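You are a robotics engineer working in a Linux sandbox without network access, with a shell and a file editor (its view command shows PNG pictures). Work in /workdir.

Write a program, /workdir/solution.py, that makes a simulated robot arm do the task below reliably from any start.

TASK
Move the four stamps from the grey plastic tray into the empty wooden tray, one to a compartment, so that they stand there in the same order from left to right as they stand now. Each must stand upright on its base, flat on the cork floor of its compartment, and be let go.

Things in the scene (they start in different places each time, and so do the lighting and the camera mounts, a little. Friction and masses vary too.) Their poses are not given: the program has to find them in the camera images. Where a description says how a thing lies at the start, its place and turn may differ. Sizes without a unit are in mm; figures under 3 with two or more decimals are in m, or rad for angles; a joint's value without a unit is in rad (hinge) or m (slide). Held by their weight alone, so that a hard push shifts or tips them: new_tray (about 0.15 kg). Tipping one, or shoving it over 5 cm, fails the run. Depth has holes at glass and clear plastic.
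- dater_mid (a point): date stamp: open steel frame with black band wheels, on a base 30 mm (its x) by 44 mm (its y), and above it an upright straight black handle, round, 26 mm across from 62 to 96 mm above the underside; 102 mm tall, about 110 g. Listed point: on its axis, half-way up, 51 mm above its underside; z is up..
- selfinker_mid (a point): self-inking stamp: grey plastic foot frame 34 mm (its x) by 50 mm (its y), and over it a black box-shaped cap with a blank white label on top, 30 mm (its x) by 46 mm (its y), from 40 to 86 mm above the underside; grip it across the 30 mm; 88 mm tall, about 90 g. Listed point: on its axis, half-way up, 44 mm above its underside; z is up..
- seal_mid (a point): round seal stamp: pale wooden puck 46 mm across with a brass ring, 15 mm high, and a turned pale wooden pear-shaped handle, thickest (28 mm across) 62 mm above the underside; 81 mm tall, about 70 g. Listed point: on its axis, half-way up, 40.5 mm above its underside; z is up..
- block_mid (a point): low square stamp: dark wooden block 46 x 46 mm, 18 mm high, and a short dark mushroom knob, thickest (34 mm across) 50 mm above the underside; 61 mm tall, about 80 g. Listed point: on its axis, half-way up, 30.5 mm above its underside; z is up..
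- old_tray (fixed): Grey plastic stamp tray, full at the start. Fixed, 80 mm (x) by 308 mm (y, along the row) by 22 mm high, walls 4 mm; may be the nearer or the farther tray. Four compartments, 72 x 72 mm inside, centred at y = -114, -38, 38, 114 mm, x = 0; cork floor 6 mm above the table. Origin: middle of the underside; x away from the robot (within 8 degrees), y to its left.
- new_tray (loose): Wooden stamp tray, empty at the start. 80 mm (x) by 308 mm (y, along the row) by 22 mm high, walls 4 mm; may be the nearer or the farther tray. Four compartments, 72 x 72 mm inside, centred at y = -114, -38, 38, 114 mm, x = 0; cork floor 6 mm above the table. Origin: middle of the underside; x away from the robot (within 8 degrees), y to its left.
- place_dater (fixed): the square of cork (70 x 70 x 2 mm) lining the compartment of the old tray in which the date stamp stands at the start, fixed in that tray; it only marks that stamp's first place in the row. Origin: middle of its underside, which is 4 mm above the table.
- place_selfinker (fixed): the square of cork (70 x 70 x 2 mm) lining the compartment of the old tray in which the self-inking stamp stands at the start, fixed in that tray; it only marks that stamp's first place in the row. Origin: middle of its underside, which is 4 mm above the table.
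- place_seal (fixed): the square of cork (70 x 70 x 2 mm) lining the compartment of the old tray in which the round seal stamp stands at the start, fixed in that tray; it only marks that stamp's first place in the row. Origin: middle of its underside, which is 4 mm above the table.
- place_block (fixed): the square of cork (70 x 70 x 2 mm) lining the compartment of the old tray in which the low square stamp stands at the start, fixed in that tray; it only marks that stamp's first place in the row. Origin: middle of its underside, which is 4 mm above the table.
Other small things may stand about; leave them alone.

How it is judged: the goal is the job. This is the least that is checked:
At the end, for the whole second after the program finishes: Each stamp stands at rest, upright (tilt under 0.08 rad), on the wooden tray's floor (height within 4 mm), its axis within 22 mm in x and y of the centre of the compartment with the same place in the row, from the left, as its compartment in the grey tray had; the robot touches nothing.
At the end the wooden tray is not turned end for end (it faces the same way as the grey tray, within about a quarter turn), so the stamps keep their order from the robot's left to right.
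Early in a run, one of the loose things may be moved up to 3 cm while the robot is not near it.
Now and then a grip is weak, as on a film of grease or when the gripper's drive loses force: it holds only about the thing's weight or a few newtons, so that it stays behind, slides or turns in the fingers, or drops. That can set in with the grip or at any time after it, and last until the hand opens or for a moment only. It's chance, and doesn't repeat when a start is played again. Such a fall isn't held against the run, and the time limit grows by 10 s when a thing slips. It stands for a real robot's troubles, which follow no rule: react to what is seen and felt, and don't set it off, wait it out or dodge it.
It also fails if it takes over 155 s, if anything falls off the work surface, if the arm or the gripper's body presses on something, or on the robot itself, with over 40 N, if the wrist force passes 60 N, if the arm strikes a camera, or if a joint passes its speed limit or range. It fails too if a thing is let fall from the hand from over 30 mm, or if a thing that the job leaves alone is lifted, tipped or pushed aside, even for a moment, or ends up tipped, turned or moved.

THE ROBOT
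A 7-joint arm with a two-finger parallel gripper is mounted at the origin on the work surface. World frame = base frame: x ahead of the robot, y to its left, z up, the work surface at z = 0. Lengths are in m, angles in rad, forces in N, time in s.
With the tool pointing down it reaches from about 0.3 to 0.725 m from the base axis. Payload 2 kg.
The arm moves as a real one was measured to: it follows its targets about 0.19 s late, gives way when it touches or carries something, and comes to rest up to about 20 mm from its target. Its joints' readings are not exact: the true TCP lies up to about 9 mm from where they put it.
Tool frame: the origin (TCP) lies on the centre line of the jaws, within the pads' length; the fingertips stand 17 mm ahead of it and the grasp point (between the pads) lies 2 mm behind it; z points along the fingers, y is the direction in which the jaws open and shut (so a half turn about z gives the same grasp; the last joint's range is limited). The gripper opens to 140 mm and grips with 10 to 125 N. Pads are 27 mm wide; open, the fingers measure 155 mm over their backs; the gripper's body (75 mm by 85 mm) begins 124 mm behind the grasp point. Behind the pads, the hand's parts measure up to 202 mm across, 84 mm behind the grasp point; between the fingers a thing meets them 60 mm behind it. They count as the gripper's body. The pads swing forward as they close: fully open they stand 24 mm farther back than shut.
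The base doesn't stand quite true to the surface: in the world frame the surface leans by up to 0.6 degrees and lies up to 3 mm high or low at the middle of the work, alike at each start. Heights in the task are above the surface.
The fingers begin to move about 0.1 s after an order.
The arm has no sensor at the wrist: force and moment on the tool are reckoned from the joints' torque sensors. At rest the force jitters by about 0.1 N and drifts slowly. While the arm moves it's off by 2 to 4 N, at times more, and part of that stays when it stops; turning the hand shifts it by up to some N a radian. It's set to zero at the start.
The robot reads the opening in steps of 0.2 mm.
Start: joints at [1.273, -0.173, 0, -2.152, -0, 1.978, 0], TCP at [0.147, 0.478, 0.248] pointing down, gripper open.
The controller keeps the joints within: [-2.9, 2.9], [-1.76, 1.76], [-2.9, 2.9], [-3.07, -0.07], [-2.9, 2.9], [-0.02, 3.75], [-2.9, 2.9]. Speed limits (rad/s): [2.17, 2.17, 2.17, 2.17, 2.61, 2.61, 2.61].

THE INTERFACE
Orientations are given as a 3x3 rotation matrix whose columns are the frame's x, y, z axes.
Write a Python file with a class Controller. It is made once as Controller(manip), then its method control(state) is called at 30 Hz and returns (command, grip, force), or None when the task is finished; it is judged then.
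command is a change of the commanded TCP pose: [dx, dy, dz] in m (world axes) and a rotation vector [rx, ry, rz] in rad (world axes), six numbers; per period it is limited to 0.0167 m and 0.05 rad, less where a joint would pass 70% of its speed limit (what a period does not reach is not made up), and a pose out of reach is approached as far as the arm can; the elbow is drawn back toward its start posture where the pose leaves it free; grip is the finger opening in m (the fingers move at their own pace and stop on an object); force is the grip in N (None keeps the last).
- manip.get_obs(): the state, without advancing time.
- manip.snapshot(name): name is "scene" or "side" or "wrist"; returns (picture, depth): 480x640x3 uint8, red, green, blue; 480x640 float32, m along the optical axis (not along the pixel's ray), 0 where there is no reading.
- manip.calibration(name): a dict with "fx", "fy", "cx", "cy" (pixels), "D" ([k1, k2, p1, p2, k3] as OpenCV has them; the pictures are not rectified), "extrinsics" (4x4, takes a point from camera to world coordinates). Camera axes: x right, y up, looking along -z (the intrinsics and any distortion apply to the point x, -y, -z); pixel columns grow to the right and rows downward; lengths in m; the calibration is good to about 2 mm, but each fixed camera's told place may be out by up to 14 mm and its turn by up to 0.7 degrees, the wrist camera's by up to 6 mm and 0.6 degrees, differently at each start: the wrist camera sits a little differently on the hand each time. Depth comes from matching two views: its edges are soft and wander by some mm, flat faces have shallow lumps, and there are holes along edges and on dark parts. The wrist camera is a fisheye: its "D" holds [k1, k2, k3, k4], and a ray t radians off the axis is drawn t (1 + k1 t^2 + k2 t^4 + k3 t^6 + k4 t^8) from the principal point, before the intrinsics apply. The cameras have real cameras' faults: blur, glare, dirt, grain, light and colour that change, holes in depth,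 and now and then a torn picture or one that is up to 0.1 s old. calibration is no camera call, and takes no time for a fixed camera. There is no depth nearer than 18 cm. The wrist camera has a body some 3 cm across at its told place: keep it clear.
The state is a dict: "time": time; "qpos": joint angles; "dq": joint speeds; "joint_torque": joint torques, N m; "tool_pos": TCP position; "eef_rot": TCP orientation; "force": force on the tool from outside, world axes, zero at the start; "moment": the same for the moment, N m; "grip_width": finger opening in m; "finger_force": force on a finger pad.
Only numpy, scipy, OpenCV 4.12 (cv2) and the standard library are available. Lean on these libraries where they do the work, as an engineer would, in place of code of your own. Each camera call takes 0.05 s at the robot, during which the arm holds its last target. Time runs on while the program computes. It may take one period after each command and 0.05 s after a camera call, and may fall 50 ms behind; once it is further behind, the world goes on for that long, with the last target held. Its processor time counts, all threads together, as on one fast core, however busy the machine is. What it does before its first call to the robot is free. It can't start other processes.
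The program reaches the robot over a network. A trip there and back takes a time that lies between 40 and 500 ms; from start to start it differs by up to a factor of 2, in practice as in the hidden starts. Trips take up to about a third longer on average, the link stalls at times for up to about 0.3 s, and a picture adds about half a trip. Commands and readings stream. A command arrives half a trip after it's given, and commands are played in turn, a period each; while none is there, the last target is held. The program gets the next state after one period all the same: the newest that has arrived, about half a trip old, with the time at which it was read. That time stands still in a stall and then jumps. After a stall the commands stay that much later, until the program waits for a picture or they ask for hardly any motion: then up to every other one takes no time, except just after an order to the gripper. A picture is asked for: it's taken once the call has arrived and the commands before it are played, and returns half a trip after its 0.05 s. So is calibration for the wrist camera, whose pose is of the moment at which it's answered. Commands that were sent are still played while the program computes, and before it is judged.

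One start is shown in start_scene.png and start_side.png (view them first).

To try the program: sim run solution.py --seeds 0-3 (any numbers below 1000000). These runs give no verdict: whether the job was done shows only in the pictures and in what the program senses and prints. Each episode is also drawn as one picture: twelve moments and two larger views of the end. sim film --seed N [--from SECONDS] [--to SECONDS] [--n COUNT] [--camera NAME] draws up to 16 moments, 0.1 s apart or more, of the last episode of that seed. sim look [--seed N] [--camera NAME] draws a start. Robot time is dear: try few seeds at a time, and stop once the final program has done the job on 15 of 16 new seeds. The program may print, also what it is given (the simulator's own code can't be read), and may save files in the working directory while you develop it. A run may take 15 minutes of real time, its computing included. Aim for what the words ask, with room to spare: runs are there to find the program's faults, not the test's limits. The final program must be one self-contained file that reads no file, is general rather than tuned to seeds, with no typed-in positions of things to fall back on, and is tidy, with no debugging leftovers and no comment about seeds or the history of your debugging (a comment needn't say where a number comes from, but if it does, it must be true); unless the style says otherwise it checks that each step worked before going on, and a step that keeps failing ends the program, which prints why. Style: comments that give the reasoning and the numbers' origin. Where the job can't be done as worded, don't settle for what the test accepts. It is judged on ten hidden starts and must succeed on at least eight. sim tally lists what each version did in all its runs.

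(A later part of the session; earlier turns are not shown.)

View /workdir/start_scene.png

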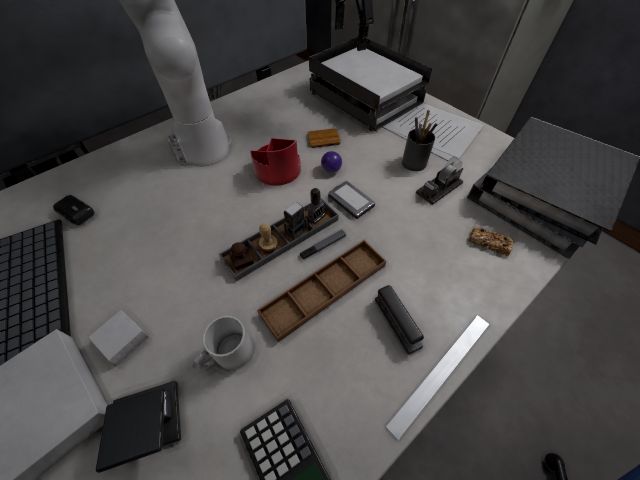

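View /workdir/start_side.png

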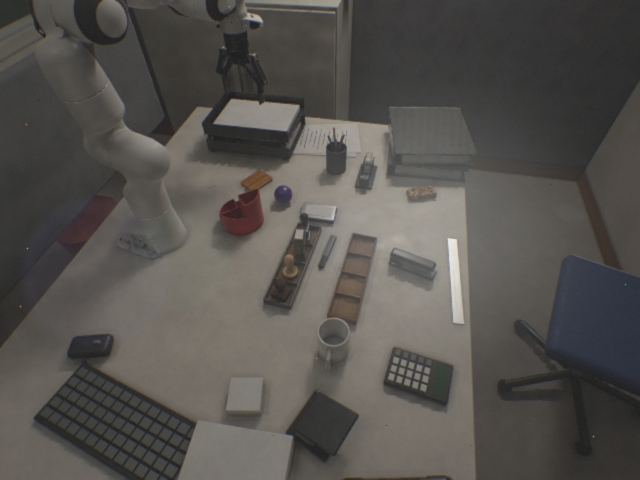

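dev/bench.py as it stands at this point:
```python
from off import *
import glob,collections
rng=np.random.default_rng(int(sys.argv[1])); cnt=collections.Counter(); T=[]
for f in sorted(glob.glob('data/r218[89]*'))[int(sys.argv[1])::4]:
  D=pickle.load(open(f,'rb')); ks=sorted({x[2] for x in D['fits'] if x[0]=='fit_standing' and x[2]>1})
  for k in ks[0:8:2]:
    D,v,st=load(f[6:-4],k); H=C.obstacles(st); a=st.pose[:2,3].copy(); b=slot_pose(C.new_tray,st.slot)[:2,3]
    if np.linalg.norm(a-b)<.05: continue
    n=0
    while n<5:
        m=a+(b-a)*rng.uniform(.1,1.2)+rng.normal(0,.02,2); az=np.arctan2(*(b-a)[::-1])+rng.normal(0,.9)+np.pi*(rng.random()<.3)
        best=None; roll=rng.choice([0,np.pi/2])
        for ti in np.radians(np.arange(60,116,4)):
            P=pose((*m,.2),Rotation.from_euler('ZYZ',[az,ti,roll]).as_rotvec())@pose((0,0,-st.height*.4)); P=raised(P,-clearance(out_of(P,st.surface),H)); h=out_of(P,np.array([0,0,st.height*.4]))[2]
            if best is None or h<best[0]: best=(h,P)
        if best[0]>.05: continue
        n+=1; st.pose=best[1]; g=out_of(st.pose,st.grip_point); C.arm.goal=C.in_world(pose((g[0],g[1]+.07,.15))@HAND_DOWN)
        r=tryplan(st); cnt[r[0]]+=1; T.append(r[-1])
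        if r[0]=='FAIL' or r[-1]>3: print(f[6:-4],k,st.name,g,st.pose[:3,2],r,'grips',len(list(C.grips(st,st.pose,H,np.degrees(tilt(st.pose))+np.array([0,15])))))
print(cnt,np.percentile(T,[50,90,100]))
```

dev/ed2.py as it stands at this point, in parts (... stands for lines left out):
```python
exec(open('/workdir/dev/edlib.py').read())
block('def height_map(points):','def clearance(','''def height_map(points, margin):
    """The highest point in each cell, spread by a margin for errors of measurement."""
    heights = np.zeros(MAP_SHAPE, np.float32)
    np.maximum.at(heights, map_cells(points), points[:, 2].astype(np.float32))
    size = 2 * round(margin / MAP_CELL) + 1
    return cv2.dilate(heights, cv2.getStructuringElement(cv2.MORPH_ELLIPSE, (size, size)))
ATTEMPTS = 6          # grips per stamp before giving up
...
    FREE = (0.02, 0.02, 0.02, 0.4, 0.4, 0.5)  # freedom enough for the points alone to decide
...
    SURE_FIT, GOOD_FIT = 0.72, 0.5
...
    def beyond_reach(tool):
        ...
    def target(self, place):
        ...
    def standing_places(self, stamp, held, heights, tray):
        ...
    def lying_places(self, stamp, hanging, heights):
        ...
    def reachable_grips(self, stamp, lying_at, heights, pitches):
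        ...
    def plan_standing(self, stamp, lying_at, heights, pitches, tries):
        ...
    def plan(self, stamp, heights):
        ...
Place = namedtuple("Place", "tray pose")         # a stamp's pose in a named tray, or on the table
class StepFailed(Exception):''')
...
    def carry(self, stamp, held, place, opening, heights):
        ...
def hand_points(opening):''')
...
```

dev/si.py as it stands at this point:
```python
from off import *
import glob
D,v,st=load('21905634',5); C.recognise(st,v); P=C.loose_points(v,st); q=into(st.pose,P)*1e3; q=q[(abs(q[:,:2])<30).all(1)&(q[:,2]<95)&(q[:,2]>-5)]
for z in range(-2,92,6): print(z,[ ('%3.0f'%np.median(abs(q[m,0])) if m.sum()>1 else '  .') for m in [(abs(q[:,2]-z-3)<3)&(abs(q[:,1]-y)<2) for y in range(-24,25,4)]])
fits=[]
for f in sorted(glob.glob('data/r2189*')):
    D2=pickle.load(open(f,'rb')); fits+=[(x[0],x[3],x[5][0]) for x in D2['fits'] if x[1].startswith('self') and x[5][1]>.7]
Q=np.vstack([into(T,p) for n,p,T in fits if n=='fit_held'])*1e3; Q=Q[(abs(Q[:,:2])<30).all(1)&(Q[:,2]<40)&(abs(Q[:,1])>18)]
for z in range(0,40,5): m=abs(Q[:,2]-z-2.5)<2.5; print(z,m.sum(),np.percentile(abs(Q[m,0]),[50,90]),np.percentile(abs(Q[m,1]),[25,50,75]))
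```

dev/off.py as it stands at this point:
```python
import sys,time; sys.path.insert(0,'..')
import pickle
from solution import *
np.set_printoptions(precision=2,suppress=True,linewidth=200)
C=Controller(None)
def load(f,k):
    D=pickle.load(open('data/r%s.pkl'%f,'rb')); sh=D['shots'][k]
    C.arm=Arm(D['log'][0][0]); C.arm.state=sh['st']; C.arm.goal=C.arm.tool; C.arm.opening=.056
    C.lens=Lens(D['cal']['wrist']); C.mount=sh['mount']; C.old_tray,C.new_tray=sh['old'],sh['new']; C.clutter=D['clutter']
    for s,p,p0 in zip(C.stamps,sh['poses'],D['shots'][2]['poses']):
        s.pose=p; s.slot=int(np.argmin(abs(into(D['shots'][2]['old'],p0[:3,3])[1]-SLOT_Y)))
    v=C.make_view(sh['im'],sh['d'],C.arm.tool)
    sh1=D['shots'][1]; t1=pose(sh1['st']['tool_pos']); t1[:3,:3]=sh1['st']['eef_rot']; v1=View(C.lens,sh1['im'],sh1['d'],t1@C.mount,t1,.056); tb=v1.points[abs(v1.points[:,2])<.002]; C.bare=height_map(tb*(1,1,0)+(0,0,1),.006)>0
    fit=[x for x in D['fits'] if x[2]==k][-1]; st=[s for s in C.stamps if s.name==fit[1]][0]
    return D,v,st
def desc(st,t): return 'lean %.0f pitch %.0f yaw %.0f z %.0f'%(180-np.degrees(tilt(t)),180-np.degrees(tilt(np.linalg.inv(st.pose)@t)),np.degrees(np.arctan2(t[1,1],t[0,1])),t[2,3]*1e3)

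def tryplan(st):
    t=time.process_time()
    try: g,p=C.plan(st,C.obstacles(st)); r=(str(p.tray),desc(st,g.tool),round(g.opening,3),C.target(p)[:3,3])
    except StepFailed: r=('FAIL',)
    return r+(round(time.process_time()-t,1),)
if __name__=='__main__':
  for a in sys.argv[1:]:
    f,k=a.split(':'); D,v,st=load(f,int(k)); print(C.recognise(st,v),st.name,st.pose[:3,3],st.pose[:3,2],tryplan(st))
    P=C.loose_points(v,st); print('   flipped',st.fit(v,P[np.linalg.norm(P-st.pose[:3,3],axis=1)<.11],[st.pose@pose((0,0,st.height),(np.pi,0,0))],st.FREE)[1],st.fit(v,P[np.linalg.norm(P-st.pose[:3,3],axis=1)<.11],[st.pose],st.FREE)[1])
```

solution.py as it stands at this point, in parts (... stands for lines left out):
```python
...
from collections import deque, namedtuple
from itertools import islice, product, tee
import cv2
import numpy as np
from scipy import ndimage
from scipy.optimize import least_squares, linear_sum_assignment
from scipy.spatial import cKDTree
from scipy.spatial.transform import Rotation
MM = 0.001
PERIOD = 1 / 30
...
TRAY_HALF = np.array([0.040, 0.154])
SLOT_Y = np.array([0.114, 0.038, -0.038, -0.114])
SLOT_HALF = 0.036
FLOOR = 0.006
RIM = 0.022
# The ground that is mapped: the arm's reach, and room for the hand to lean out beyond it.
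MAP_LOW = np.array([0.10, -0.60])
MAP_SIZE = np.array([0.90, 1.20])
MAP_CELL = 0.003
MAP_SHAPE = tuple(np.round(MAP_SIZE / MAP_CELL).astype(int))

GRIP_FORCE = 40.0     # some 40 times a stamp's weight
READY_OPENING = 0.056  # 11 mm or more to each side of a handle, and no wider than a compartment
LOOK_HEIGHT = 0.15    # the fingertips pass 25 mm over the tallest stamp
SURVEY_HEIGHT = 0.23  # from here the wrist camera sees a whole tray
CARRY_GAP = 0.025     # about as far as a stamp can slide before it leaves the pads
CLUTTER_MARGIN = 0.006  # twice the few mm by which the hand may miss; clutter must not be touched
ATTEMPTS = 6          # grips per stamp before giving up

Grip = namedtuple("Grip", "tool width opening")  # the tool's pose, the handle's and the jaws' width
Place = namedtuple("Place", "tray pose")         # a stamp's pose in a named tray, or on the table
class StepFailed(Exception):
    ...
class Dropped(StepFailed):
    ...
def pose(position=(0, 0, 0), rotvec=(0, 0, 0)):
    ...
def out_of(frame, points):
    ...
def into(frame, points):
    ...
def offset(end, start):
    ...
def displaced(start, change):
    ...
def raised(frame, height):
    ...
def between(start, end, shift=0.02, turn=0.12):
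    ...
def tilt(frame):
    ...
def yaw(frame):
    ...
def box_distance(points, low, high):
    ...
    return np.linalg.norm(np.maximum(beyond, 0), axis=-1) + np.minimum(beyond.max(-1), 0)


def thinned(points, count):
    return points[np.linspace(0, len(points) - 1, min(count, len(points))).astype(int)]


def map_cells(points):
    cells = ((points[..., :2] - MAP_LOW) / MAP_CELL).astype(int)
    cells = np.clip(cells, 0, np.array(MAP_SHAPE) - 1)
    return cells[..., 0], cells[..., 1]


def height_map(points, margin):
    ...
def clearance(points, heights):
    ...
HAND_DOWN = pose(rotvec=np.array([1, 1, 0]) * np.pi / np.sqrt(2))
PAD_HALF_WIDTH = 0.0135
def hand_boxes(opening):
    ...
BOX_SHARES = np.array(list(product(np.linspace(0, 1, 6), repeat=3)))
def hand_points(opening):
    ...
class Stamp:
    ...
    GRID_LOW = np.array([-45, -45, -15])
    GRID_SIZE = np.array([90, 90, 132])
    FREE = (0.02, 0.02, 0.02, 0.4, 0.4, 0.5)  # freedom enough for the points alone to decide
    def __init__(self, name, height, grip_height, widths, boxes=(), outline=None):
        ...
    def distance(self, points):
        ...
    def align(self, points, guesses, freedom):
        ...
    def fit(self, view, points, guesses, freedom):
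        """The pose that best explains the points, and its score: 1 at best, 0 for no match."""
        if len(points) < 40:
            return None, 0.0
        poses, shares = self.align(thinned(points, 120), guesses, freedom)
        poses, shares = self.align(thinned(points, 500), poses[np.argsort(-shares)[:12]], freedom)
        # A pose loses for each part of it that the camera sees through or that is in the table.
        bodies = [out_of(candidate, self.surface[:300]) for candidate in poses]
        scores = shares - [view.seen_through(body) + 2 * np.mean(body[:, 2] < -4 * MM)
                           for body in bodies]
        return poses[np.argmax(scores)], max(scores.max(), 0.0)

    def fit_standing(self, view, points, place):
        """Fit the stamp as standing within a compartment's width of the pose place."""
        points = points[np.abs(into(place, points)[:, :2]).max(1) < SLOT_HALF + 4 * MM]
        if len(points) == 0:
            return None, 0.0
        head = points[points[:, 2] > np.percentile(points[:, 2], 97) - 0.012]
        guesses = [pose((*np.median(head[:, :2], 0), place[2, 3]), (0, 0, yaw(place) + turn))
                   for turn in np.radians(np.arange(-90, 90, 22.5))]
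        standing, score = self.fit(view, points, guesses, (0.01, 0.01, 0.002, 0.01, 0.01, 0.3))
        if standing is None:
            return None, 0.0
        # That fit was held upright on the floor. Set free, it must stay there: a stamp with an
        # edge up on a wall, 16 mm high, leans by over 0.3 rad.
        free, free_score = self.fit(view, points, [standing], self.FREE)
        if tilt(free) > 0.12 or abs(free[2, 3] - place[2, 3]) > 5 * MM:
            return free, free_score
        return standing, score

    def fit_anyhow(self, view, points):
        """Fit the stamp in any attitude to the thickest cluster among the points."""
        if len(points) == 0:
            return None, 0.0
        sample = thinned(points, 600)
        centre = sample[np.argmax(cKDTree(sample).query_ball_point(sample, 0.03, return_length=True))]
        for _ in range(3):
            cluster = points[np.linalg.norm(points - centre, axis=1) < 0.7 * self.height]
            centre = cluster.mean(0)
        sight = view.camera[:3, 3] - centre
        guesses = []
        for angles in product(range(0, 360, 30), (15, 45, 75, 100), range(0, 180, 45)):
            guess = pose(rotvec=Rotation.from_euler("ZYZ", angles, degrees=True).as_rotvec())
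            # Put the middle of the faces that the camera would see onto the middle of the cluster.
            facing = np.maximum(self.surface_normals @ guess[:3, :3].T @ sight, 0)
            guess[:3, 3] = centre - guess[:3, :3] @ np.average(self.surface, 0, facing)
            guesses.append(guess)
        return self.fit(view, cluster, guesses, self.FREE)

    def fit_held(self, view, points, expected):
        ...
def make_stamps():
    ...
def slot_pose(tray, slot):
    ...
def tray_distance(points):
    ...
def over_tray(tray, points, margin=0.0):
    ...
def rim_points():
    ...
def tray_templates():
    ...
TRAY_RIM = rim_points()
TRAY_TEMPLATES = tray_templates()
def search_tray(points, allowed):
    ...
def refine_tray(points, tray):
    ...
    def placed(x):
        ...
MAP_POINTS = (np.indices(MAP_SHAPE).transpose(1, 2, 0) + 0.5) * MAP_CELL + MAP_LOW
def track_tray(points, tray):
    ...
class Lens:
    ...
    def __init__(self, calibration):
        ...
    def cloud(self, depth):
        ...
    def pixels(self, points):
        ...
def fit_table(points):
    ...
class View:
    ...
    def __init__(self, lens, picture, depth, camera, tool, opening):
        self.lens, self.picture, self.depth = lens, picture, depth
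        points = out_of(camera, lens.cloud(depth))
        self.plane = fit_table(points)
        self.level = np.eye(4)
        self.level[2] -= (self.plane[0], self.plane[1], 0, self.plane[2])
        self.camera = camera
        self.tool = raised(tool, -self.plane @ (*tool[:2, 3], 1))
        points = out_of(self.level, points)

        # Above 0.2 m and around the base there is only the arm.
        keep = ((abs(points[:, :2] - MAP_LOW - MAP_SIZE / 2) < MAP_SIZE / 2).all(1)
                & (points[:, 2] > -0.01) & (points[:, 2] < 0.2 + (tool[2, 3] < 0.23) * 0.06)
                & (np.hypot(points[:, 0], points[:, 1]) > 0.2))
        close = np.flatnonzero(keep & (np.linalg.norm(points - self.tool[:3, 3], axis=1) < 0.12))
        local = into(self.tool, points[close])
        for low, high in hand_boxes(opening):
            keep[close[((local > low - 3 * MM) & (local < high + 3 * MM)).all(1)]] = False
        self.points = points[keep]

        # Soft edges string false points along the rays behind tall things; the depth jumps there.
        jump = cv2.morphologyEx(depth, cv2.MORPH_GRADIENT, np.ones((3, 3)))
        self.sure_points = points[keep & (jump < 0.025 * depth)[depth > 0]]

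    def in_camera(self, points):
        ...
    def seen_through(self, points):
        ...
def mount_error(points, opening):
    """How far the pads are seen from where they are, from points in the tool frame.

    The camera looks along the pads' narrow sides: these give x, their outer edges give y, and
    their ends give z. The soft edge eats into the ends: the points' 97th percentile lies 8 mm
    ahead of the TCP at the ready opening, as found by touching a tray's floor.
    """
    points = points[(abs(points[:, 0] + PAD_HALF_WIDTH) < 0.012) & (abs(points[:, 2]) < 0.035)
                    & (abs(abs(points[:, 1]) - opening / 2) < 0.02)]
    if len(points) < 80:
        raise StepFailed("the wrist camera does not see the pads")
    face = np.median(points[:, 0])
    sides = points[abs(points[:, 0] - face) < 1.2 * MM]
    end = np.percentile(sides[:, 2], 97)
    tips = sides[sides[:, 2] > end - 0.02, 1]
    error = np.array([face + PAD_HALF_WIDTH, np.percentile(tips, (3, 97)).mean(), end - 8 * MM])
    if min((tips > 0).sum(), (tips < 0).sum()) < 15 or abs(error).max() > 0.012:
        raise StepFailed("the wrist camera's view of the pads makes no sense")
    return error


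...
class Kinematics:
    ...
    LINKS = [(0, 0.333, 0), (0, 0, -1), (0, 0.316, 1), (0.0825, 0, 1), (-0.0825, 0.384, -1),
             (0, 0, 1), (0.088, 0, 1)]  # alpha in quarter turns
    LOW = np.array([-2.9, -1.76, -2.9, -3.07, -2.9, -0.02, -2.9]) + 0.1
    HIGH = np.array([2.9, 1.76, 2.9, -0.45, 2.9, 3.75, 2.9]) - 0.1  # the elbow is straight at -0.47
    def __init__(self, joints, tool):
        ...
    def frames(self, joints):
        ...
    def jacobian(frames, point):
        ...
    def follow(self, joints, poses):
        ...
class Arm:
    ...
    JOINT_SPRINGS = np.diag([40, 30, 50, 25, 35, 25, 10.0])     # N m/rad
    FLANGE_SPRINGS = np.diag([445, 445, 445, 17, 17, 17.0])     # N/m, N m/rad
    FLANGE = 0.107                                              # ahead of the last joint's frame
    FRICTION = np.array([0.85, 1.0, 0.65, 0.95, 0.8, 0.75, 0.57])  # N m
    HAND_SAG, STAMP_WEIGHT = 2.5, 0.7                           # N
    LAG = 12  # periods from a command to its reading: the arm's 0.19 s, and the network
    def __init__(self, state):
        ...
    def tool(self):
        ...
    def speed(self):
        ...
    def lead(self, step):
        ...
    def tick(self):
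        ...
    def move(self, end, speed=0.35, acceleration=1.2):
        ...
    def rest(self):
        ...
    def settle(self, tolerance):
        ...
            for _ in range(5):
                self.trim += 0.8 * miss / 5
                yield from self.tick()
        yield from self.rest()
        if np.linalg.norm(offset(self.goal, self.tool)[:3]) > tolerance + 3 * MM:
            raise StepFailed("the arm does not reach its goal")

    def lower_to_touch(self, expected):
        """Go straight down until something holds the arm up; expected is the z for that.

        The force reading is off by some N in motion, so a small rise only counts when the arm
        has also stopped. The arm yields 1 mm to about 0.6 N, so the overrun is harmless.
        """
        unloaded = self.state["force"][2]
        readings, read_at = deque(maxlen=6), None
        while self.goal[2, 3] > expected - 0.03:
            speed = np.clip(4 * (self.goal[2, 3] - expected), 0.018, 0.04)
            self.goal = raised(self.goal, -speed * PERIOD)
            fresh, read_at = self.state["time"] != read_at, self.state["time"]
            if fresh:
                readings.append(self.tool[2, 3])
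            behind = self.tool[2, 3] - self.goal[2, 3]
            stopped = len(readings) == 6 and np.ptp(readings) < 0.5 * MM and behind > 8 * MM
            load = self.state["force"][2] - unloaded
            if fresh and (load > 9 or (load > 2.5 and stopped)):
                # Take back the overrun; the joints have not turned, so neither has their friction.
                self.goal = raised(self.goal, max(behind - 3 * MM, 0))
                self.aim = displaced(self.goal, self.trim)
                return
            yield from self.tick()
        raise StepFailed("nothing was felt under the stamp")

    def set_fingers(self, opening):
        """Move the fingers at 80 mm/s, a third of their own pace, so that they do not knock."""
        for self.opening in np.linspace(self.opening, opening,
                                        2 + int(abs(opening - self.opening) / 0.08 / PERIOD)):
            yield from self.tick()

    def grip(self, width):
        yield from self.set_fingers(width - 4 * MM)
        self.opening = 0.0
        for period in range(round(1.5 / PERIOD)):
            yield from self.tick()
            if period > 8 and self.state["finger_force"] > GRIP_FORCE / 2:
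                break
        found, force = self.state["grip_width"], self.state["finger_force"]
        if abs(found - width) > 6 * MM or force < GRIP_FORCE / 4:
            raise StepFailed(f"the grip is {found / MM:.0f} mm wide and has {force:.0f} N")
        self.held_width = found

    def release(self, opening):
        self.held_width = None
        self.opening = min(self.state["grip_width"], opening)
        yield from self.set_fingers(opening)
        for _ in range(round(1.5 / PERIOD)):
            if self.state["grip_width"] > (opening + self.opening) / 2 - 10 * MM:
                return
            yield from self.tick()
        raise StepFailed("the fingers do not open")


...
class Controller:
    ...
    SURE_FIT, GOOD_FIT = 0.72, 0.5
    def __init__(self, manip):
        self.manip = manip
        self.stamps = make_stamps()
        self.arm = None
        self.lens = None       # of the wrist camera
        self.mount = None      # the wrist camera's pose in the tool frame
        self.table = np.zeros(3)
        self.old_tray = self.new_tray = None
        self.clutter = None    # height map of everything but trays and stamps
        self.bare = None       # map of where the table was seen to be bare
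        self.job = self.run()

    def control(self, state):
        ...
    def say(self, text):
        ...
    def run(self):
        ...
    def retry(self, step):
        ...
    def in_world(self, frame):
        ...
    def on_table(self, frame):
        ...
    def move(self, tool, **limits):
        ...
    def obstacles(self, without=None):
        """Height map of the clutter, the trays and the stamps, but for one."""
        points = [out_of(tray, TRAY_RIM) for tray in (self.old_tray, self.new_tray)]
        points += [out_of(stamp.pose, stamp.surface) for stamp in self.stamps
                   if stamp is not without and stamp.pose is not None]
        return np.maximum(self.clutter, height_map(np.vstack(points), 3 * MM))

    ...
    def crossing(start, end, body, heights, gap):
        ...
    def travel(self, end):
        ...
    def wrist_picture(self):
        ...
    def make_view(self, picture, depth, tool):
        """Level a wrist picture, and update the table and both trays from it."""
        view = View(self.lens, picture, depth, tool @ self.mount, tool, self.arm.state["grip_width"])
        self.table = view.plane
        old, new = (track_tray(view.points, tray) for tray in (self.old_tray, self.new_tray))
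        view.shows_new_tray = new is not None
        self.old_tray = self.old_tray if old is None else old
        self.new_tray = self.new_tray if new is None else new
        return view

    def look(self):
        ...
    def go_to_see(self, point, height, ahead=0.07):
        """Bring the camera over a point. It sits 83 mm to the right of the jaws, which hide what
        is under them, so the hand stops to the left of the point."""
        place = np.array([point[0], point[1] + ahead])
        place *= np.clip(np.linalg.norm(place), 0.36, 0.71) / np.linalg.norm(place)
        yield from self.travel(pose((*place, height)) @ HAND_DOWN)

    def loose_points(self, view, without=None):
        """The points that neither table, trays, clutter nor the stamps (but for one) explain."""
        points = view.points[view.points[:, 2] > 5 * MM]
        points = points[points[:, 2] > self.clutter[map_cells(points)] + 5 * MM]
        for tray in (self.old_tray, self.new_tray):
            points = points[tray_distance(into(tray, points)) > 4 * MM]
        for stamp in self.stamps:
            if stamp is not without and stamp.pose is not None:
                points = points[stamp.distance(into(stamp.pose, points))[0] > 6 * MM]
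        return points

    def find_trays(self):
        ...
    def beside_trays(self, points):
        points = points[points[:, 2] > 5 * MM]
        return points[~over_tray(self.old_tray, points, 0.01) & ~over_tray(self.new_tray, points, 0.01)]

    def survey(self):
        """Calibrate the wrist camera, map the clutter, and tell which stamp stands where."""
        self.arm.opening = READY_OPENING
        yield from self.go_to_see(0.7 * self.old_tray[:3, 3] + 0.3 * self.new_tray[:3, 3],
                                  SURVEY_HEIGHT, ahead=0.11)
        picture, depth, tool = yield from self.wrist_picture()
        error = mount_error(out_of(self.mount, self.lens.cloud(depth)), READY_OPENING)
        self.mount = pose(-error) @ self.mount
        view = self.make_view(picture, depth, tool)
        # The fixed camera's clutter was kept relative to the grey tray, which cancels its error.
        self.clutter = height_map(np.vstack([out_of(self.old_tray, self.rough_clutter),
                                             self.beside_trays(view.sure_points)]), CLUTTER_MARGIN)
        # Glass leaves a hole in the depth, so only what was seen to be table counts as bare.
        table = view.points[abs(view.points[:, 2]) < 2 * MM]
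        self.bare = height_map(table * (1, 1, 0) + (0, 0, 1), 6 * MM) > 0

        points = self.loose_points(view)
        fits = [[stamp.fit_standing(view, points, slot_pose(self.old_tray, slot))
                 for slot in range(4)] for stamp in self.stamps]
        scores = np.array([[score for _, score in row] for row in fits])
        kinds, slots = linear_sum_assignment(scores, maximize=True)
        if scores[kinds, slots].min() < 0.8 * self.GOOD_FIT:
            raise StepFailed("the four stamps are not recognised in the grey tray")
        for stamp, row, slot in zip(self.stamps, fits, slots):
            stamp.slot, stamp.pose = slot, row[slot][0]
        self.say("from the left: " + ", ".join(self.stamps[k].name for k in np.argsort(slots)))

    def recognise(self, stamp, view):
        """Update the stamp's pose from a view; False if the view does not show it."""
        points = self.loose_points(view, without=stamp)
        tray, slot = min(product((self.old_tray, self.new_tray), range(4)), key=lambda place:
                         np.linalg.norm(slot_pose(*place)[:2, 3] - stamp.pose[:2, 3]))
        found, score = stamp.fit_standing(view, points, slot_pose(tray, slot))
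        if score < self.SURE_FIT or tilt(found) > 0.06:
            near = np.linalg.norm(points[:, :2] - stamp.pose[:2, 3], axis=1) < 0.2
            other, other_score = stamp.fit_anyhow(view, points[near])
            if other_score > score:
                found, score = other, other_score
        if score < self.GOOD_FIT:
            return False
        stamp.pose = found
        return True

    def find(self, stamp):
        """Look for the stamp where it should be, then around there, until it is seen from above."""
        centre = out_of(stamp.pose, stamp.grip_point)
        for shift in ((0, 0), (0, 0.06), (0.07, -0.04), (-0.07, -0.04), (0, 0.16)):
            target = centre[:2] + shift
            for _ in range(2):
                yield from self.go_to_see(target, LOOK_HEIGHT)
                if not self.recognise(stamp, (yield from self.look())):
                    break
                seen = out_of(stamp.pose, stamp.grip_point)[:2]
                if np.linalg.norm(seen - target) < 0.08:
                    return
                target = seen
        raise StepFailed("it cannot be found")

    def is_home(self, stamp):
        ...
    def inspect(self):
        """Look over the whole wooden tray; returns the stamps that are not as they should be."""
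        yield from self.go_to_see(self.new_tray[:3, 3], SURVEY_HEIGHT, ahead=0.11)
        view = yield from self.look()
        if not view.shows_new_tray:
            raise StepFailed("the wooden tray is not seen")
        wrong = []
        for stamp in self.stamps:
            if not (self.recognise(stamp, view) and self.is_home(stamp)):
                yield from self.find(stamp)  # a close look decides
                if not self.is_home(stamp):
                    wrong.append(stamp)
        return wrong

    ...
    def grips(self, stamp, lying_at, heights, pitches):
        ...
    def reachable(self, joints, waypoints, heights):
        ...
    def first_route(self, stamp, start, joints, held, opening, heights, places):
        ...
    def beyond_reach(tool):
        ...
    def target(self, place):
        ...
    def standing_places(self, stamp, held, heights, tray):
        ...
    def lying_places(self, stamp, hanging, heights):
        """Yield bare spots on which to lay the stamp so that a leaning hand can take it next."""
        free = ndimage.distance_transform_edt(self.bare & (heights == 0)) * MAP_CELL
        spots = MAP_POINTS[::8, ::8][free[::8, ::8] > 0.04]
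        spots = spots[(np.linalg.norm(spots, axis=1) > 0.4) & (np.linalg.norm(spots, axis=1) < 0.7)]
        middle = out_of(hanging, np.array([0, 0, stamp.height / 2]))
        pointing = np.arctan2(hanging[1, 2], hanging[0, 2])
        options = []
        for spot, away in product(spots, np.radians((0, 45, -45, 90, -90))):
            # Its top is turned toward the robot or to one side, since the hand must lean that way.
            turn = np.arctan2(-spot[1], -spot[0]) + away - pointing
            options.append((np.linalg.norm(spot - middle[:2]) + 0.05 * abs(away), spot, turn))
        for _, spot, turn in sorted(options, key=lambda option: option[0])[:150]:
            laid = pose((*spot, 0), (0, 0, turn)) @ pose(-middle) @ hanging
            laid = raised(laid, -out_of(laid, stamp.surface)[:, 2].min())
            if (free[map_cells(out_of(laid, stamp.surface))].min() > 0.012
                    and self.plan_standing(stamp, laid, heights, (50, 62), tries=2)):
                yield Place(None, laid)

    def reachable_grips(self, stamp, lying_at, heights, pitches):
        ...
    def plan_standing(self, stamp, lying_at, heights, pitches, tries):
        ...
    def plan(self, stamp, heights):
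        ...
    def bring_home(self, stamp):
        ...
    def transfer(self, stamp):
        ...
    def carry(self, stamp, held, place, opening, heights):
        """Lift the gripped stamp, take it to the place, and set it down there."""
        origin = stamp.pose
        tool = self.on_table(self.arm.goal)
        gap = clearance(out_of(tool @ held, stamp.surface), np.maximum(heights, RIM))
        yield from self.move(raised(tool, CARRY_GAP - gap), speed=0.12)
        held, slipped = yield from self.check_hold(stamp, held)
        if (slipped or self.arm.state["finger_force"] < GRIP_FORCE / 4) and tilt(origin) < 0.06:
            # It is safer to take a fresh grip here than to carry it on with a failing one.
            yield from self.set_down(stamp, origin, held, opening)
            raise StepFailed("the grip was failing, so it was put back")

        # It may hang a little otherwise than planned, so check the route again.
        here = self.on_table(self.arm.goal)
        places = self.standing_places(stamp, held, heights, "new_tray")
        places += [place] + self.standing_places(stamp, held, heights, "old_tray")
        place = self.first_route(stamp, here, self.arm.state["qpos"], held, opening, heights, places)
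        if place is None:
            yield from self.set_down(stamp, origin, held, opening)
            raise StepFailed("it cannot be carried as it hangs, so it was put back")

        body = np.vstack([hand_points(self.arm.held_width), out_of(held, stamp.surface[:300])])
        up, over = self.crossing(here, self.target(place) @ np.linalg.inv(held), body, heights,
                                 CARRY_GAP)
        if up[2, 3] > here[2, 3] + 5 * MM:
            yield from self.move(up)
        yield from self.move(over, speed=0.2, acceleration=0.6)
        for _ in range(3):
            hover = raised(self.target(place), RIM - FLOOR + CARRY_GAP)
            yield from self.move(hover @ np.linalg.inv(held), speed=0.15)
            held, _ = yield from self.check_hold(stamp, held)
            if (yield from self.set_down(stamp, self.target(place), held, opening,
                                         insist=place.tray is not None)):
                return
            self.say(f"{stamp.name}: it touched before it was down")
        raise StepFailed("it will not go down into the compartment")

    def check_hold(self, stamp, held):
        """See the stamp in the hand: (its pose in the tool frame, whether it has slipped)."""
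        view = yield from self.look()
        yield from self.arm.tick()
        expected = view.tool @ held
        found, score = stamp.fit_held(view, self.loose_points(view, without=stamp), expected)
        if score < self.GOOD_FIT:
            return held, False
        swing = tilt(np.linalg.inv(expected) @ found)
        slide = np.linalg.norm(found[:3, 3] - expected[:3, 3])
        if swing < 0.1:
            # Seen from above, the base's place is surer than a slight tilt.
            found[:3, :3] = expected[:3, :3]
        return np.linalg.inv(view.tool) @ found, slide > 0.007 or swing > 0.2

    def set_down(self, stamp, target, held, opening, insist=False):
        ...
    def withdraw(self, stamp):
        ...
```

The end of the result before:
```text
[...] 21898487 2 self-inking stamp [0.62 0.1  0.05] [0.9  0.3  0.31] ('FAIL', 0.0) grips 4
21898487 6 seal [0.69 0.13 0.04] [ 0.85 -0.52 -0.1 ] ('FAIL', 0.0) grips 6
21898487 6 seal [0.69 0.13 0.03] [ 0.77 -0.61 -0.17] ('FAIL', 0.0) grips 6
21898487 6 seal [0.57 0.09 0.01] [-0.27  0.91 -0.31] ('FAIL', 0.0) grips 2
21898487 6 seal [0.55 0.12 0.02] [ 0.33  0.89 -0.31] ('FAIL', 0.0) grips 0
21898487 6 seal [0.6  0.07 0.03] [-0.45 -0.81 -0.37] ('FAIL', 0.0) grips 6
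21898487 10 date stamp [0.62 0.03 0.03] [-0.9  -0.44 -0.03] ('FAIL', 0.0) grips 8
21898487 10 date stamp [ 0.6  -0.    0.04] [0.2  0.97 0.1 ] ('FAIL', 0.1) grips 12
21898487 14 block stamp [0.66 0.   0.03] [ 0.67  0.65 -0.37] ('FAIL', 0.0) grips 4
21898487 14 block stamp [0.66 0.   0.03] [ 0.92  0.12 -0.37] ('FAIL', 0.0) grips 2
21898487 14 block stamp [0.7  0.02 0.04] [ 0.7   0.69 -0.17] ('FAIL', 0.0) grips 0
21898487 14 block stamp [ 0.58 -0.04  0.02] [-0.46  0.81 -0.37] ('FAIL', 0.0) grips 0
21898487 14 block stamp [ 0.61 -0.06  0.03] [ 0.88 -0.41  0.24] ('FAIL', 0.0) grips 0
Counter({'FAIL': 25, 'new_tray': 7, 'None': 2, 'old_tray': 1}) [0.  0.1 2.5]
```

```bash
cd /workdir/dev; export OMP_NUM_THREADS=1 OPENBLAS_NUM_THREADS=1; python3 - <<'E'
s=open('bench.py').read()
s=s.replace("C.arm.goal=C.in_world(pose((g[0],g[1]+.07,.15))@HAND_DOWN)","pl=np.array([g[0],g[1]+.07]); pl*=min(1,.71/np.linalg.norm(pl)); e=C.in_world(pose((*pl,.15))@HAND_DOWN); C.arm.state=dict(C.arm.state,qpos=C.arm.kinematics.follow(C.arm.state['qpos'],between(C.arm.goal,e))[-1]); C.arm.goal=e")
s=s.replace("'grips',len(","'reach',len(list(C.reachable_grips(st,st.pose,H,np.degrees(tilt(st.pose))+np.array([0,15])))),'grips',len(")
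open('bench.py','w').write(s)
E
for i in 0 1 2 3; do python3 bench.py $i > b$i.txt 2>&1 & done; wait; cat b?.txt
```

```text
21885458 6 seal [ 0.6  -0.07  0.03] [ 0.54  0.8  -0.24] ('FAIL', 0.0) reach 0 grips 0
21885458 6 seal [ 0.61 -0.12  0.02] [-0.04 -0.93 -0.37] ('FAIL', 0.0) reach 0 grips 0
21885458 10 self-inking stamp [ 0.63 -0.05  0.03] [ 0.16 -0.91 -0.37] ('FAIL', 0.0) reach 0 grips 0
21895708 2 date stamp [ 0.58 -0.1   0.02] [ 0.8  -0.51 -0.31] ('FAIL', 0.1) reach 0 grips 0
21895708 6 self-inking stamp [ 0.72 -0.14  0.04] [ 0.66 -0.75 -0.03] ('FAIL', 0.0) reach 0 grips 0
21895708 10 seal [ 0.7  -0.05  0.04] [-0.91  0.34  0.24] ('FAIL', 0.0) reach 0 grips 0
Counter({'None': 17, 'new_tray': 15, 'FAIL': 6, 'old_tray': 2}) [0.1  0.51 1.1 ]
21885957 14 seal [ 0.47 -0.04  0.04] [-0.55  0.82 -0.17] ('FAIL', 0.0) reach 0 grips 0
21896484 6 seal [ 0.56 -0.07  0.04] [ 0.96 -0.24 -0.17] ('FAIL', 0.0) reach 0 grips 0
21896484 10 block stamp [0.54 0.02 0.04] [ 0.96  0.14 -0.24] ('FAIL', 0.0) reach 0 grips 0
Counter({'new_tray': 22, 'old_tray': 9, 'None': 6, 'FAIL': 3}) [0.05 0.21 0.5 ]
21886310 2 seal [0.65 0.09 0.03] [ 0.9  -0.22 -0.37] ('FAIL', 1.5) reach 10 grips 12
21886310 14 date stamp [ 0.66 -0.16  0.03] [ 1.   -0.   -0.03] ('FAIL', 0.0) reach 0 grips 0
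21896889 2 block stamp [ 0.66 -0.16  0.04] [ 0.8  -0.58 -0.17] ('FAIL', 5.4) reach 6 grips 8
21896889 10 date stamp [0.67 0.02 0.03] [ 0.95 -0.32 -0.03] ('FAIL', 3.9) reach 2 grips 2
21896889 14 seal [0.66 0.11 0.03] [ 0.98 -0.02 -0.17] ('FAIL', 6.5) reach 4 grips 4
21896889 14 seal [0.45 0.06 0.03] [-0.56 -0.74 -0.37] ('FAIL', 0.0) reach 0 grips 0
Counter({'None': 19, 'new_tray': 13, 'FAIL': 6, 'old_tray': 2}) [0.1  1.51 6.5 ]
21888384 2 seal [0.56 0.14 0.03] [ 0.91 -0.18 -0.37] ('FAIL', 6.4) reach 10 grips 12
21888384 6 date stamp [0.43 0.12 0.03] [-0.92  0.39 -0.03] ('FAIL', 0.0) reach 0 grips 0
21888384 10 block stamp [ 0.6  -0.05  0.04] [-0.1  -0.98 -0.17] ('FAIL', 0.0) reach 0 grips 0
21898487 6 seal [0.55 0.12 0.02] [ 0.33  0.89 -0.31] ('FAIL', 0.0) reach 0 grips 0
21898487 14 block stamp [0.66 0.   0.03] [ 0.92  0.12 -0.37] ('FAIL', 8.8) reach 1 grips 2
21898487 14 block stamp [0.7  0.02 0.04] [ 0.7   0.69 -0.17] ('FAIL', 0.0) reach 0 grips 0
21898487 14 block stamp [ 0.58 -0.04  0.02] [-0.46  0.81 -0.37] ('FAIL', 0.0) reach 0 grips 0
21898487 14 block stamp [ 0.61 -0.06  0.03] [ 0.88 -0.41  0.24] ('FAIL', 0.0) reach 0 grips 0
Counter({'new_tray': 16, 'FAIL': 8, 'None': 6, 'old_tray': 5}) [0.1  1.66 8.8 ]
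```

```bash
cd /workdir/dev; export OMP_NUM_THREADS=1 OPENBLAS_NUM_THREADS=1; cat > marg.py <<'E'
from off import *
import glob
def T(o): m=pose(o['tool_pos']); m[:3,:3]=o['eef_rot']; return m
for f in sorted(glob.glob(sys.argv[1])):
    D=pickle.load(open(f,'rb')); S=D['shots']; L=Lens(D['cal']['wrist'])
    v=View(Lens(D['cal']['scene']),S[0]['im'],S[0]['d'],D['cal']['scene']['extrinsics'],T(S[0]['st']),.14)
    reach = np.linalg.norm(MAP_POINTS, axis=2); allowed = (reach > 0.3) & (reach < 0.75) & (MAP_POINTS[..., 0] > 0.25); sc=[]
    for i in range(3): a,s1=search_tray(v.points,allowed); allowed &= (abs(MAP_POINTS - a[:2, 3]) > 1.9 * TRAY_HALF).any(2); sc.append(s1)
    P=out_of(np.linalg.inv(S[1]['old']),v.points); P=out_of(S[2]['old'],P); o,n=S[2]['old'],S[-1]['new']
    P=P[(P[:,2]>.05)&~over_tray(o,P,.07)&~over_tray(n,P,.0)&(P[:,0]>.25)]; tr=cKDTree(P)
    v1=View(L,S[1]['im'],S[1]['d'],T(S[1]['st'])@S[2]['mount'],T(S[1]['st']),.056)
    dm=min((tr.query(out_of(raised(T(l[0]),-v1.plane@(*l[0]['tool_pos'][:2],1)),hand_points(l[0]['grip_width'])))[0].min(),l[0]['time']) for l in D['log'][::10])
    rel=np.array([s['new'][:2,3] for s in S[2:]]); r0=(np.linalg.inv(S[1]['old'])@S[1]['new'])[:2,3]-(np.linalg.inv(S[2]['old'])@S[2]['new'])[:2,3]
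    q=out_of(S[1]['mount'],L.cloud(S[1]['d'])); npad=((abs(q[:,0]+.0135)<.012)&(abs(q[:,2])<.035)&(abs(abs(q[:,1])-.028)<.02)).sum()
    fs=np.array([x[5][1] for x in D['fits'] if x[2]==1]).reshape(4,4)
    print(f[-12:-4],'scores',np.array(sc),'clear %.0f@%.0f'%(dm[0]*1e3,dm[1]),'tall',P[np.argmax(np.where((abs(P[:,0]-.52)<.2)&(abs(P[:,1])<.4),P[:,2],0))],'rel',r0*1e3,'range',np.ptp(rel,axis=0)*1e3,'mount',(S[2]['mount']-S[1]['mount'])[:3,3]*1e3,npad,'id %.2f/%.2f'%(np.sort(fs.ravel())[-4],np.sort(fs.ravel())[-5]))
E
python3 marg.py 'data/r21[89]*'
```

```text
21845998 scores [1.44 0.71 0.05] clear 36@23 tall [0.38 0.4  0.13] rel [-2.1   1.55] range [4.88 4.14] mount [-3.53  1.82  0.18] 370 id 0.80/0.51
21846332 scores [1.2  0.93 0.01] clear 38@85 tall [ 0.41 -0.18  0.09] rel [1.48 1.05] range [6.72 3.82] mount [-2.12 -3.23  0.55] 342 id 0.73/0.48
21871797 scores [1.7  0.68 0.03] clear 61@60 tall [ 0.6  -0.32  0.09] rel [0.37 0.83] range [3.2  2.74] mount [-4.24  1.61 -0.8 ] 366 id 0.80/0.46
21872281 scores [1.2  0.93 0.01] clear 34@61 tall [ 0.41 -0.18  0.09] rel [2.06 2.  ] range [5.77 3.41] mount [-2.29 -3.17 -0.14] 348 id 0.76/0.49
21872377 scores [1.28 0.72 0.  ] clear 74@17 tall [0.41 0.39 0.09] rel [ 0.51 -1.01] range [5.66 3.35] mount [-0.21  0.32  2.21] 296 id 0.85/0.50
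21885458 scores [1.71 0.85 0.  ] clear 53@56 tall [0.43 0.4  0.16] rel [-1.55 -0.69] range [5.71 4.1 ] mount [ 1.3   0.64 -3.14] 379 id 0.83/0.56
21885957 scores [ 1.18  0.88 -0.01] clear 58@57 tall [0.44 0.4  0.09] rel [2.35 0.56] range [2.81 3.52] mount [ 3.58  2.42 -3.78] 361 id 0.83/0.54
21886310 scores [ 1.66  0.78 -0.  ] clear 61@61 tall [0.45 0.38 0.16] rel [-0.52  0.62] range [3.33 4.35] mount [-0.58  2.52  3.3 ] 349 id 0.84/0.45
21888384 scores [ 1.15  0.71 -0.01] clear 60@64 tall [0.44 0.4  0.13] rel [1.43 0.36] range [4.5  3.64] mount [-0.65 -0.6  -1.15] 238 id 0.80/0.53
21895708 scores [ 1.64  0.47 -0.  ] clear 57@62 tall [0.45 0.4  0.1 ] rel [0.26 0.03] range [1.52 3.5 ] mount [-1.62 -0.96  0.43] 359 id 0.81/0.53
21896484 scores [1.32 0.78 0.05] clear 63@37 tall [0.42 0.38 0.16] rel [-0.28 -0.35] range [5.33 3.05] mount [0.33 3.33 1.32] 360 id 0.82/0.47
21896889 scores [ 1.56  0.61 -0.01] clear 54@63 tall [ 0.71 -0.23  0.09] rel [-0.84 -0.03] range [6.07 5.02] mount [-3.43 -3.22 -3.18] 393 id 0.83/0.57
21898487 scores [ 1.49  0.62 -0.01] clear 31@55 tall [0.39 0.4  0.09] rel [1.5  2.13] range [5.96 3.38] mount [-4.7   2.74 -2.71] 379 id 0.83/0.57
21905634 scores [1.23 0.88 0.05] clear 72@12 tall [0.44 0.37 0.15] rel [-0.15  0.98] range [2.36 0.81] mount [ 1.49 -0.44  3.39] 272 id 0.82/0.47
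21914285 scores [ 1.58  0.58 -0.01] clear 30@51 tall [0.48 0.4  0.1 ] rel [-1.03 -1.4 ] range [7.13 3.87] mount [-0.1  -4.98  3.14] 340 id 0.82/0.51
21915141 scores [ 1.26  0.85 -0.01] clear 23@22 tall [ 0.48 -0.3   0.09] rel [2.79 0.23] range [3.62 2.66] mount [-2.51  1.31  0.36] 358 id 0.84/0.48
```

```bash
cd /workdir; cat > dev/ed3.py <<'E'
exec(open('/workdir/dev/edlib.py').read())
# several clusters
block('    def fit_anyhow(','        sight = view.camera','''    def fit_anyhow(self, view, cluster):
        """Fit the stamp in any attitude to a cluster of points."""
        centre = cluster.mean(0)
''')
rep('''def map_cells(points):''','''def clusters(points, radius):
    """Yield balls of the points, the thickest first."""
    while len(points) >= 40:
        sample = thinned(points, 600)
        centre = sample[np.argmax(cKDTree(sample).query_ball_point(sample, 0.03, return_length=True))]
        for _ in range(3):
            inside = np.linalg.norm(points - centre, axis=1) < radius
            centre = points[inside].mean(0)
        yield points[inside]
        points = points[~inside]


def map_cells(points):''')
block('        if score < self.SURE_FIT or','    def find(self','''        near = points[np.linalg.norm(points[:, :2] - stamp.pose[:2, 3], axis=1) < 0.2]
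        if score < self.SURE_FIT or tilt(found) > 0.06:
            # It is leaning, lying or elsewhere, and perhaps not the only thing that has moved.
            for cluster in islice(clusters(near, 0.7 * stamp.height), 3):
                other, other_score = stamp.fit_anyhow(view, cluster)
                if other_score > score:
                    found, score = other, other_score
                if score > self.SURE_FIT:
                    break
        if score < self.GOOD_FIT:
            return False
        stamp.pose = found
        return True

    def note_strays(self, view):
        """Map what has moved since the survey, so that the hand keeps clear of that as well."""
        points = self.loose_points(view.sure_points)
        neighbours = cKDTree(points).query_ball_point(points, 6 * MM, return_length=True)
        self.strays = height_map(points[neighbours >= 12], CLUTTER_MARGIN)  # specks are noise

''')
rep('''                if not self.recognise(stamp, (yield from self.look())):
                    break
''','''                view = yield from self.retry(self.look)
                if not self.recognise(stamp, view):
                    break
''')
rep('''                if np.linalg.norm(seen - target) < 0.08:
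''','''                if np.linalg.norm(seen - target) < 0.08:
                    self.note_strays(view)
''')
rep('raise StepFailed("it cannot be found")','raise StepFailed(f"the {stamp.name} cannot be found")')
rep('def loose_points(self, view, without=None):','def loose_points(self, points, without=None):')
rep('points = view.points[view.points[:, 2] > 5 * MM]\n        points = points[points[:, 2] > self.clutter','points = points[points[:, 2] > 5 * MM]\n        points = points[points[:, 2] > self.clutter')
rep('self.loose_points(view, without=stamp)','self.loose_points(view.points, without=stamp)')
rep('self.loose_points(view)','self.loose_points(view.points)')
rep('return np.maximum(self.clutter, height_map(np.vstack(points), 3 * MM))','return np.max([self.clutter, self.strays, height_map(np.vstack(points), 3 * MM)], axis=0)')
rep('''        self.bare = None ''','''        self.strays = np.zeros(MAP_SHAPE, np.float32)  # the same, of things that moved later
        self.rough_clutter = None  # the fixed camera's points of it, in the grey tray's frame
        self.bare = None ''')
rep('''        view = yield from self.look()
        yield from self.arm.tick()
''','''        view = yield from self.retry(self.look)
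        yield from self.arm.tick()  # notices if it has just dropped
''')
# trays
block('        old, new = (track_tray','        return view','''        # The grey tray is fixed: if it seems to have moved, that is an error of measurement, and
        # the wooden one will seem to have moved with it.
        old = track_tray(view.points, self.old_tray)
        if old is not None:
            self.new_tray = old @ np.linalg.inv(self.old_tray) @ self.new_tray
            self.old_tray = old
        new = track_tray(view.points, self.new_tray)
        if new is not None:
            self.new_tray = new
        elif over_tray(self.new_tray, view.tool[None, :3, 3]).all():
            raise StepFailed("the wooden tray is not seen under the hand")
''')
rep('''        if not view.shows_new_tray:
            raise StepFailed("the wooden tray is not seen")
''','')
rep('# Above 0.2 m and around','# Above 0.21 m and around')
rep('(points[:, 2] < 0.2 + (tool[2, 3] < 0.23) * 0.06)','(points[:, 2] < 0.21)')
# mount
rep('''    ahead of the TCP at the ready opening, as found by touching a tray's floor.
''','''    ahead of the TCP at the ready opening, as found by touching a tray's floor. Returns None if
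    the pads do not show well.
''')
rep('        raise StepFailed("the wrist camera does not see the pads")','        return None')
rep('''        raise StepFailed("the wrist camera's view of the pads makes no sense")''','        return None')
rep('''    end = np.percentile(sides[:, 2], 97)
''','''    if len(sides) < 50:
        return None
    end = np.percentile(sides[:, 2], 97)
''')
rep('''        self.mount = pose(-error) @ self.mount
''','''        if error is None:
            # The told mount is out by 8 mm at most, for which the open jaws still have room.
            self.say("the pads do not show well, so the wrist camera's told place is used")
        else:
            self.mount = pose(-error) @ self.mount
''')
# touch
block('    def lower_to_touch','    def set_fingers','''    def lower_to_touch(self, expected):
        """Go straight down until something holds the arm up; expected is the z for that.

        The force reading is off by some N in motion, so a small rise only counts when the arm
        has also stopped. The arm yields 1 mm to about 0.6 N, so the overrun is harmless. In a
        weak grip the stamp slides up the pads unfelt, so going 22 mm past also ends the move.
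        """
        unloaded = self.state["force"][2]
        readings, read_at = deque(maxlen=6), None
        while self.goal[2, 3] > expected - 0.022:
            if self.state["time"] != read_at:  # in a stall the old reading is repeated
                read_at = self.state["time"]
                readings.append(self.tool[2, 3])
                stopped = (len(readings) == 6 and np.ptp(readings) < 0.5 * MM
                           and readings[-1] - self.goal[2, 3] > 8 * MM)
                load = self.state["force"][2] - unloaded
                if load > 9 or (load > 2.5 and stopped):
                    break
            speed = np.clip(4 * (self.goal[2, 3] - expected), 0.018, 0.04)
            self.goal = raised(self.goal, -speed * PERIOD)
            yield from self.tick()
        # Take back the overrun; the joints have not turned, so neither has their friction. The
        # reading may be stale, so unless it showed a contact, stay below the expected height.
        level = self.tool[2, 3] if self.goal[2, 3] > expected - 0.022 else min(self.tool[2, 3], expected)
        self.goal = raised(self.goal, max(level - 3 * MM - self.goal[2, 3], 0))
        self.aim = displaced(self.goal, self.trim)
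        yield from self.rest()

''')
rep('''    def grip(self, width):
''','''    def grip(self, width):
        """Close on a handle of that width; the soft pads read up to 3.5 mm less."""
        ready = self.opening
''')
rep('''        if abs(found - width) > 6 * MM or force < GRIP_FORCE / 4:
            raise StepFailed(f"the grip is {found / MM:.0f} mm wide and has {force:.0f} N")''','''        if abs(found - width) > 7 * MM or force < WEAK_FORCE:
            yield from self.release(ready)
            raise StepFailed(f"the grip was {found / MM:.0f} mm wide and had {force:.0f} N")''')
rep('< GRIP_FORCE / 4','< WEAK_FORCE')
rep('''READY_OPENING =''','''WEAK_FORCE = 10.0     # a failing grip read 7 N or less in my runs, a sound one over 20 N
READY_OPENING =''')
rep('(opening + self.opening) / 2 - 10 * MM','opening - 8 * MM')
# laying
rep('''        middle = out_of(hanging, np.array([0, 0, stamp.height / 2]))
''','''        # A stamp that hangs head down is laid about level, as it would come to rest.
        level = np.cross(hanging[:3, 2], (0, 0, 1)) / max(np.sin(tilt(hanging)), 0.1)
        hanging = pose(rotvec=level * max(tilt(hanging) - 1.7, 0)) @ hanging
        middle = out_of(hanging, np.array([0, 0, stamp.height / 2]))
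''')
rep('key=lambda option: option[0])[:150]','key=lambda option: option[0])[:100]')
rep('(50, 62), tries=2','(50, 62, 72), tries=2')
save()
E
python3 dev/ed3.py; cd dev; export OMP_NUM_THREADS=1 OPENBLAS_NUM_THREADS=1; sed -i 's/C.loose_points(v,st)/C.loose_points(v.points,st)/' off.py; for i in 2 3; do python3 bench.py $i > b$i.txt 2>&1 & done
cat > rp.py <<'E'
from off import *
import glob
for f in sorted(glob.glob(sys.argv[1])):
    D=pickle.load(open(f,'rb')); ks=sorted({x[2] for x in D['fits'] if x[0]=='fit_standing' and x[2]>1}); out=[]
    for k in ks[:-1]:
        D,v,st=load(f[6:-4],k); ok=C.recognise(st,v); C.note_strays(v); near=np.linalg.norm(MAP_POINTS-st.pose[:2,3],axis=2)<.12
        out.append('%d/%d %s'%((C.strays>0).sum(),(C.strays[near]>0).sum(),'home' if C.is_home(st) else tryplan(st)[1][:16]))
    print(f[-12:-4],' | '.join(out))
E
python3 rp.py 'data/r2188*' & python3 rp.py 'data/r2189*'; wait; cat b2.txt b3.txt
```

```text
21895708 164/0 lean 1 pitch 0 y | 280/29 home | 0/0 lean 1 pitch 0 y | 26/0 home | 0/0 lean 0 pitch 0 y | 0/0 home | 343/0 lean 0 pitch 0 y | 0/0 home
21896484 0/0 lean 1 pitch 0 y | 258/37 home | 0/0 lean 0 pitch 0 y | 31/0 home | 0/0 lean 0 pitch 0 y | 0/0 home | 164/0 lean 0 pitch 0 y | 0/0 home
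21896889 149/0 lean 0 pitch 0 y | 312/17 home | 0/0 lean 0 pitch 0 y | 39/0 home | 0/0 lean 1 pitch 0 y | 0/0 home | 85/0 lean 1 pitch 0 y | 0/0 home
21898487 0/0 lean 0 pitch 0 y | 238/0 home | 17/0 lean 0 pitch 0 y | 76/0 home | 70/0 lean 1 pitch 0 y | 81/0 home | 243/0 lean 0 pitch 0 y | 95/22 home
21885458 504/0 lean 0 pitch 0 y | 732/62 home | 51/0 lean 0 pitch 0 y | 0/0 home | 0/0 lean 0 pitch 0 y | 0/0 home | 56/0 lean 1 pitch 0 y | 31/31 home
21885957 0/0 lean 0 pitch 0 y | 382/0 home | 0/0 lean 0 pitch 0 y | 52/0 home | 0/0 lean 0 pitch 0 y | 86/0 home | 107/0 lean 0 pitch 0 y | 381/52 home
21886310 0/0 lean 0 pitch 0 y | 0/0 home | 0/0 lean 0 pitch 0 y | 0/0 home | 99/0 lean 0 pitch 0 y | 0/0 home | 361/0 lean 1 pitch 0 y | 86/9 home
21888384 0/0 lean 0 pitch 0 y | 201/0 home | 0/0 lean 1 pitch 0 y | 64/0 home | 0/0 lean 0 pitch 0 y | 0/0 lean 0 pitch 0 y | 107/0 home | 0/0 lean 0 pitch 0 y | 292/101 home
21886310 2 seal [0.65 0.09 0.03] [ 0.9  -0.22 -0.37] ('FAIL', 3.0) reach 10 grips 12
21886310 14 date stamp [ 0.66 -0.16  0.03] [ 1.   -0.   -0.03] ('FAIL', 0.0) reach 0 grips 0
21896889 6 self-inking stamp [ 0.55 -0.06  0.02] [ 0.96 -0.26 -0.1 ] ('FAIL', 5.2) reach 2 grips 4
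21896889 10 date stamp [0.67 0.02 0.03] [ 0.95 -0.32 -0.03] ('FAIL', 6.7) reach 2 grips 2
21896889 14 seal [0.66 0.11 0.03] [ 0.98 -0.02 -0.17] ('FAIL', 11.9) reach 4 grips 4
21896889 14 seal [0.45 0.06 0.03] [-0.56 -0.74 -0.37] ('FAIL', 0.0) reach 0 grips 0
Counter({'None': 19, 'new_tray': 13, 'FAIL': 6, 'old_tray': 2}) [ 0.15  3.   11.9 ]
21888384 2 seal [0.56 0.14 0.03] [ 0.91 -0.18 -0.37] ('FAIL', 7.5) reach 10 grips 12
21888384 6 date stamp [0.43 0.12 0.03] [-0.92  0.39 -0.03] ('FAIL', 0.0) reach 0 grips 0
21888384 10 block stamp [ 0.55 -0.02  0.03] [ 0.78  0.51 -0.37] ('None', 'lean 0 pitch 112 yaw -57 z 41', np.float64(0.06), array([0.55, 0.17, 0.02]), 3.5) reach 6 grips 12
21888384 10 block stamp [ 0.6  -0.05  0.04] [-0.1  -0.98 -0.17] ('FAIL', 0.0) reach 0 grips 0
21888384 10 block stamp [0.58 0.01 0.03] [-0.67  0.64 -0.37] ('None', 'lean 0 pitch 112 yaw -134 z 41', np.float64(0.06), array([0.59, 0.2 , 0.02]), 4.5) reach 6 grips 8
21898487 2 self-inking stamp [0.57 0.14 0.02] [ 0.88  0.3  -0.37] ('FAIL', 3.3) reach 2 grips 4
21898487 6 seal [0.55 0.12 0.02] [ 0.33  0.89 -0.31] ('FAIL', 0.0) reach 0 grips 0
21898487 14 block stamp [0.66 0.   0.03] [ 0.67  0.65 -0.37] ('None', 'lean 0 pitch 112 yaw -46 z 41', np.float64(0.06), array([ 0.57, -0.24,  0.02]), 3.2) reach 2 grips 4
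21898487 14 block stamp [0.66 0.   0.03] [ 0.92  0.12 -0.37] ('FAIL', 8.6) reach 1 grips 2
21898487 14 block stamp [0.7  0.02 0.04] [ 0.7   0.69 -0.17] ('FAIL', 0.0) reach 0 grips 0
21898487 14 block stamp [ 0.58 -0.04  0.02] [-0.46  0.81 -0.37] ('FAIL', 0.0) reach 0 grips 0
21898487 14 block stamp [ 0.61 -0.06  0.03] [ 0.88 -0.41  0.24] ('FAIL', 0.0) reach 0 grips 0
Counter({'new_tray': 16, 'FAIL': 9, 'old_tray': 5, 'None': 5}) [0.1  3.42 8.6 ]
```

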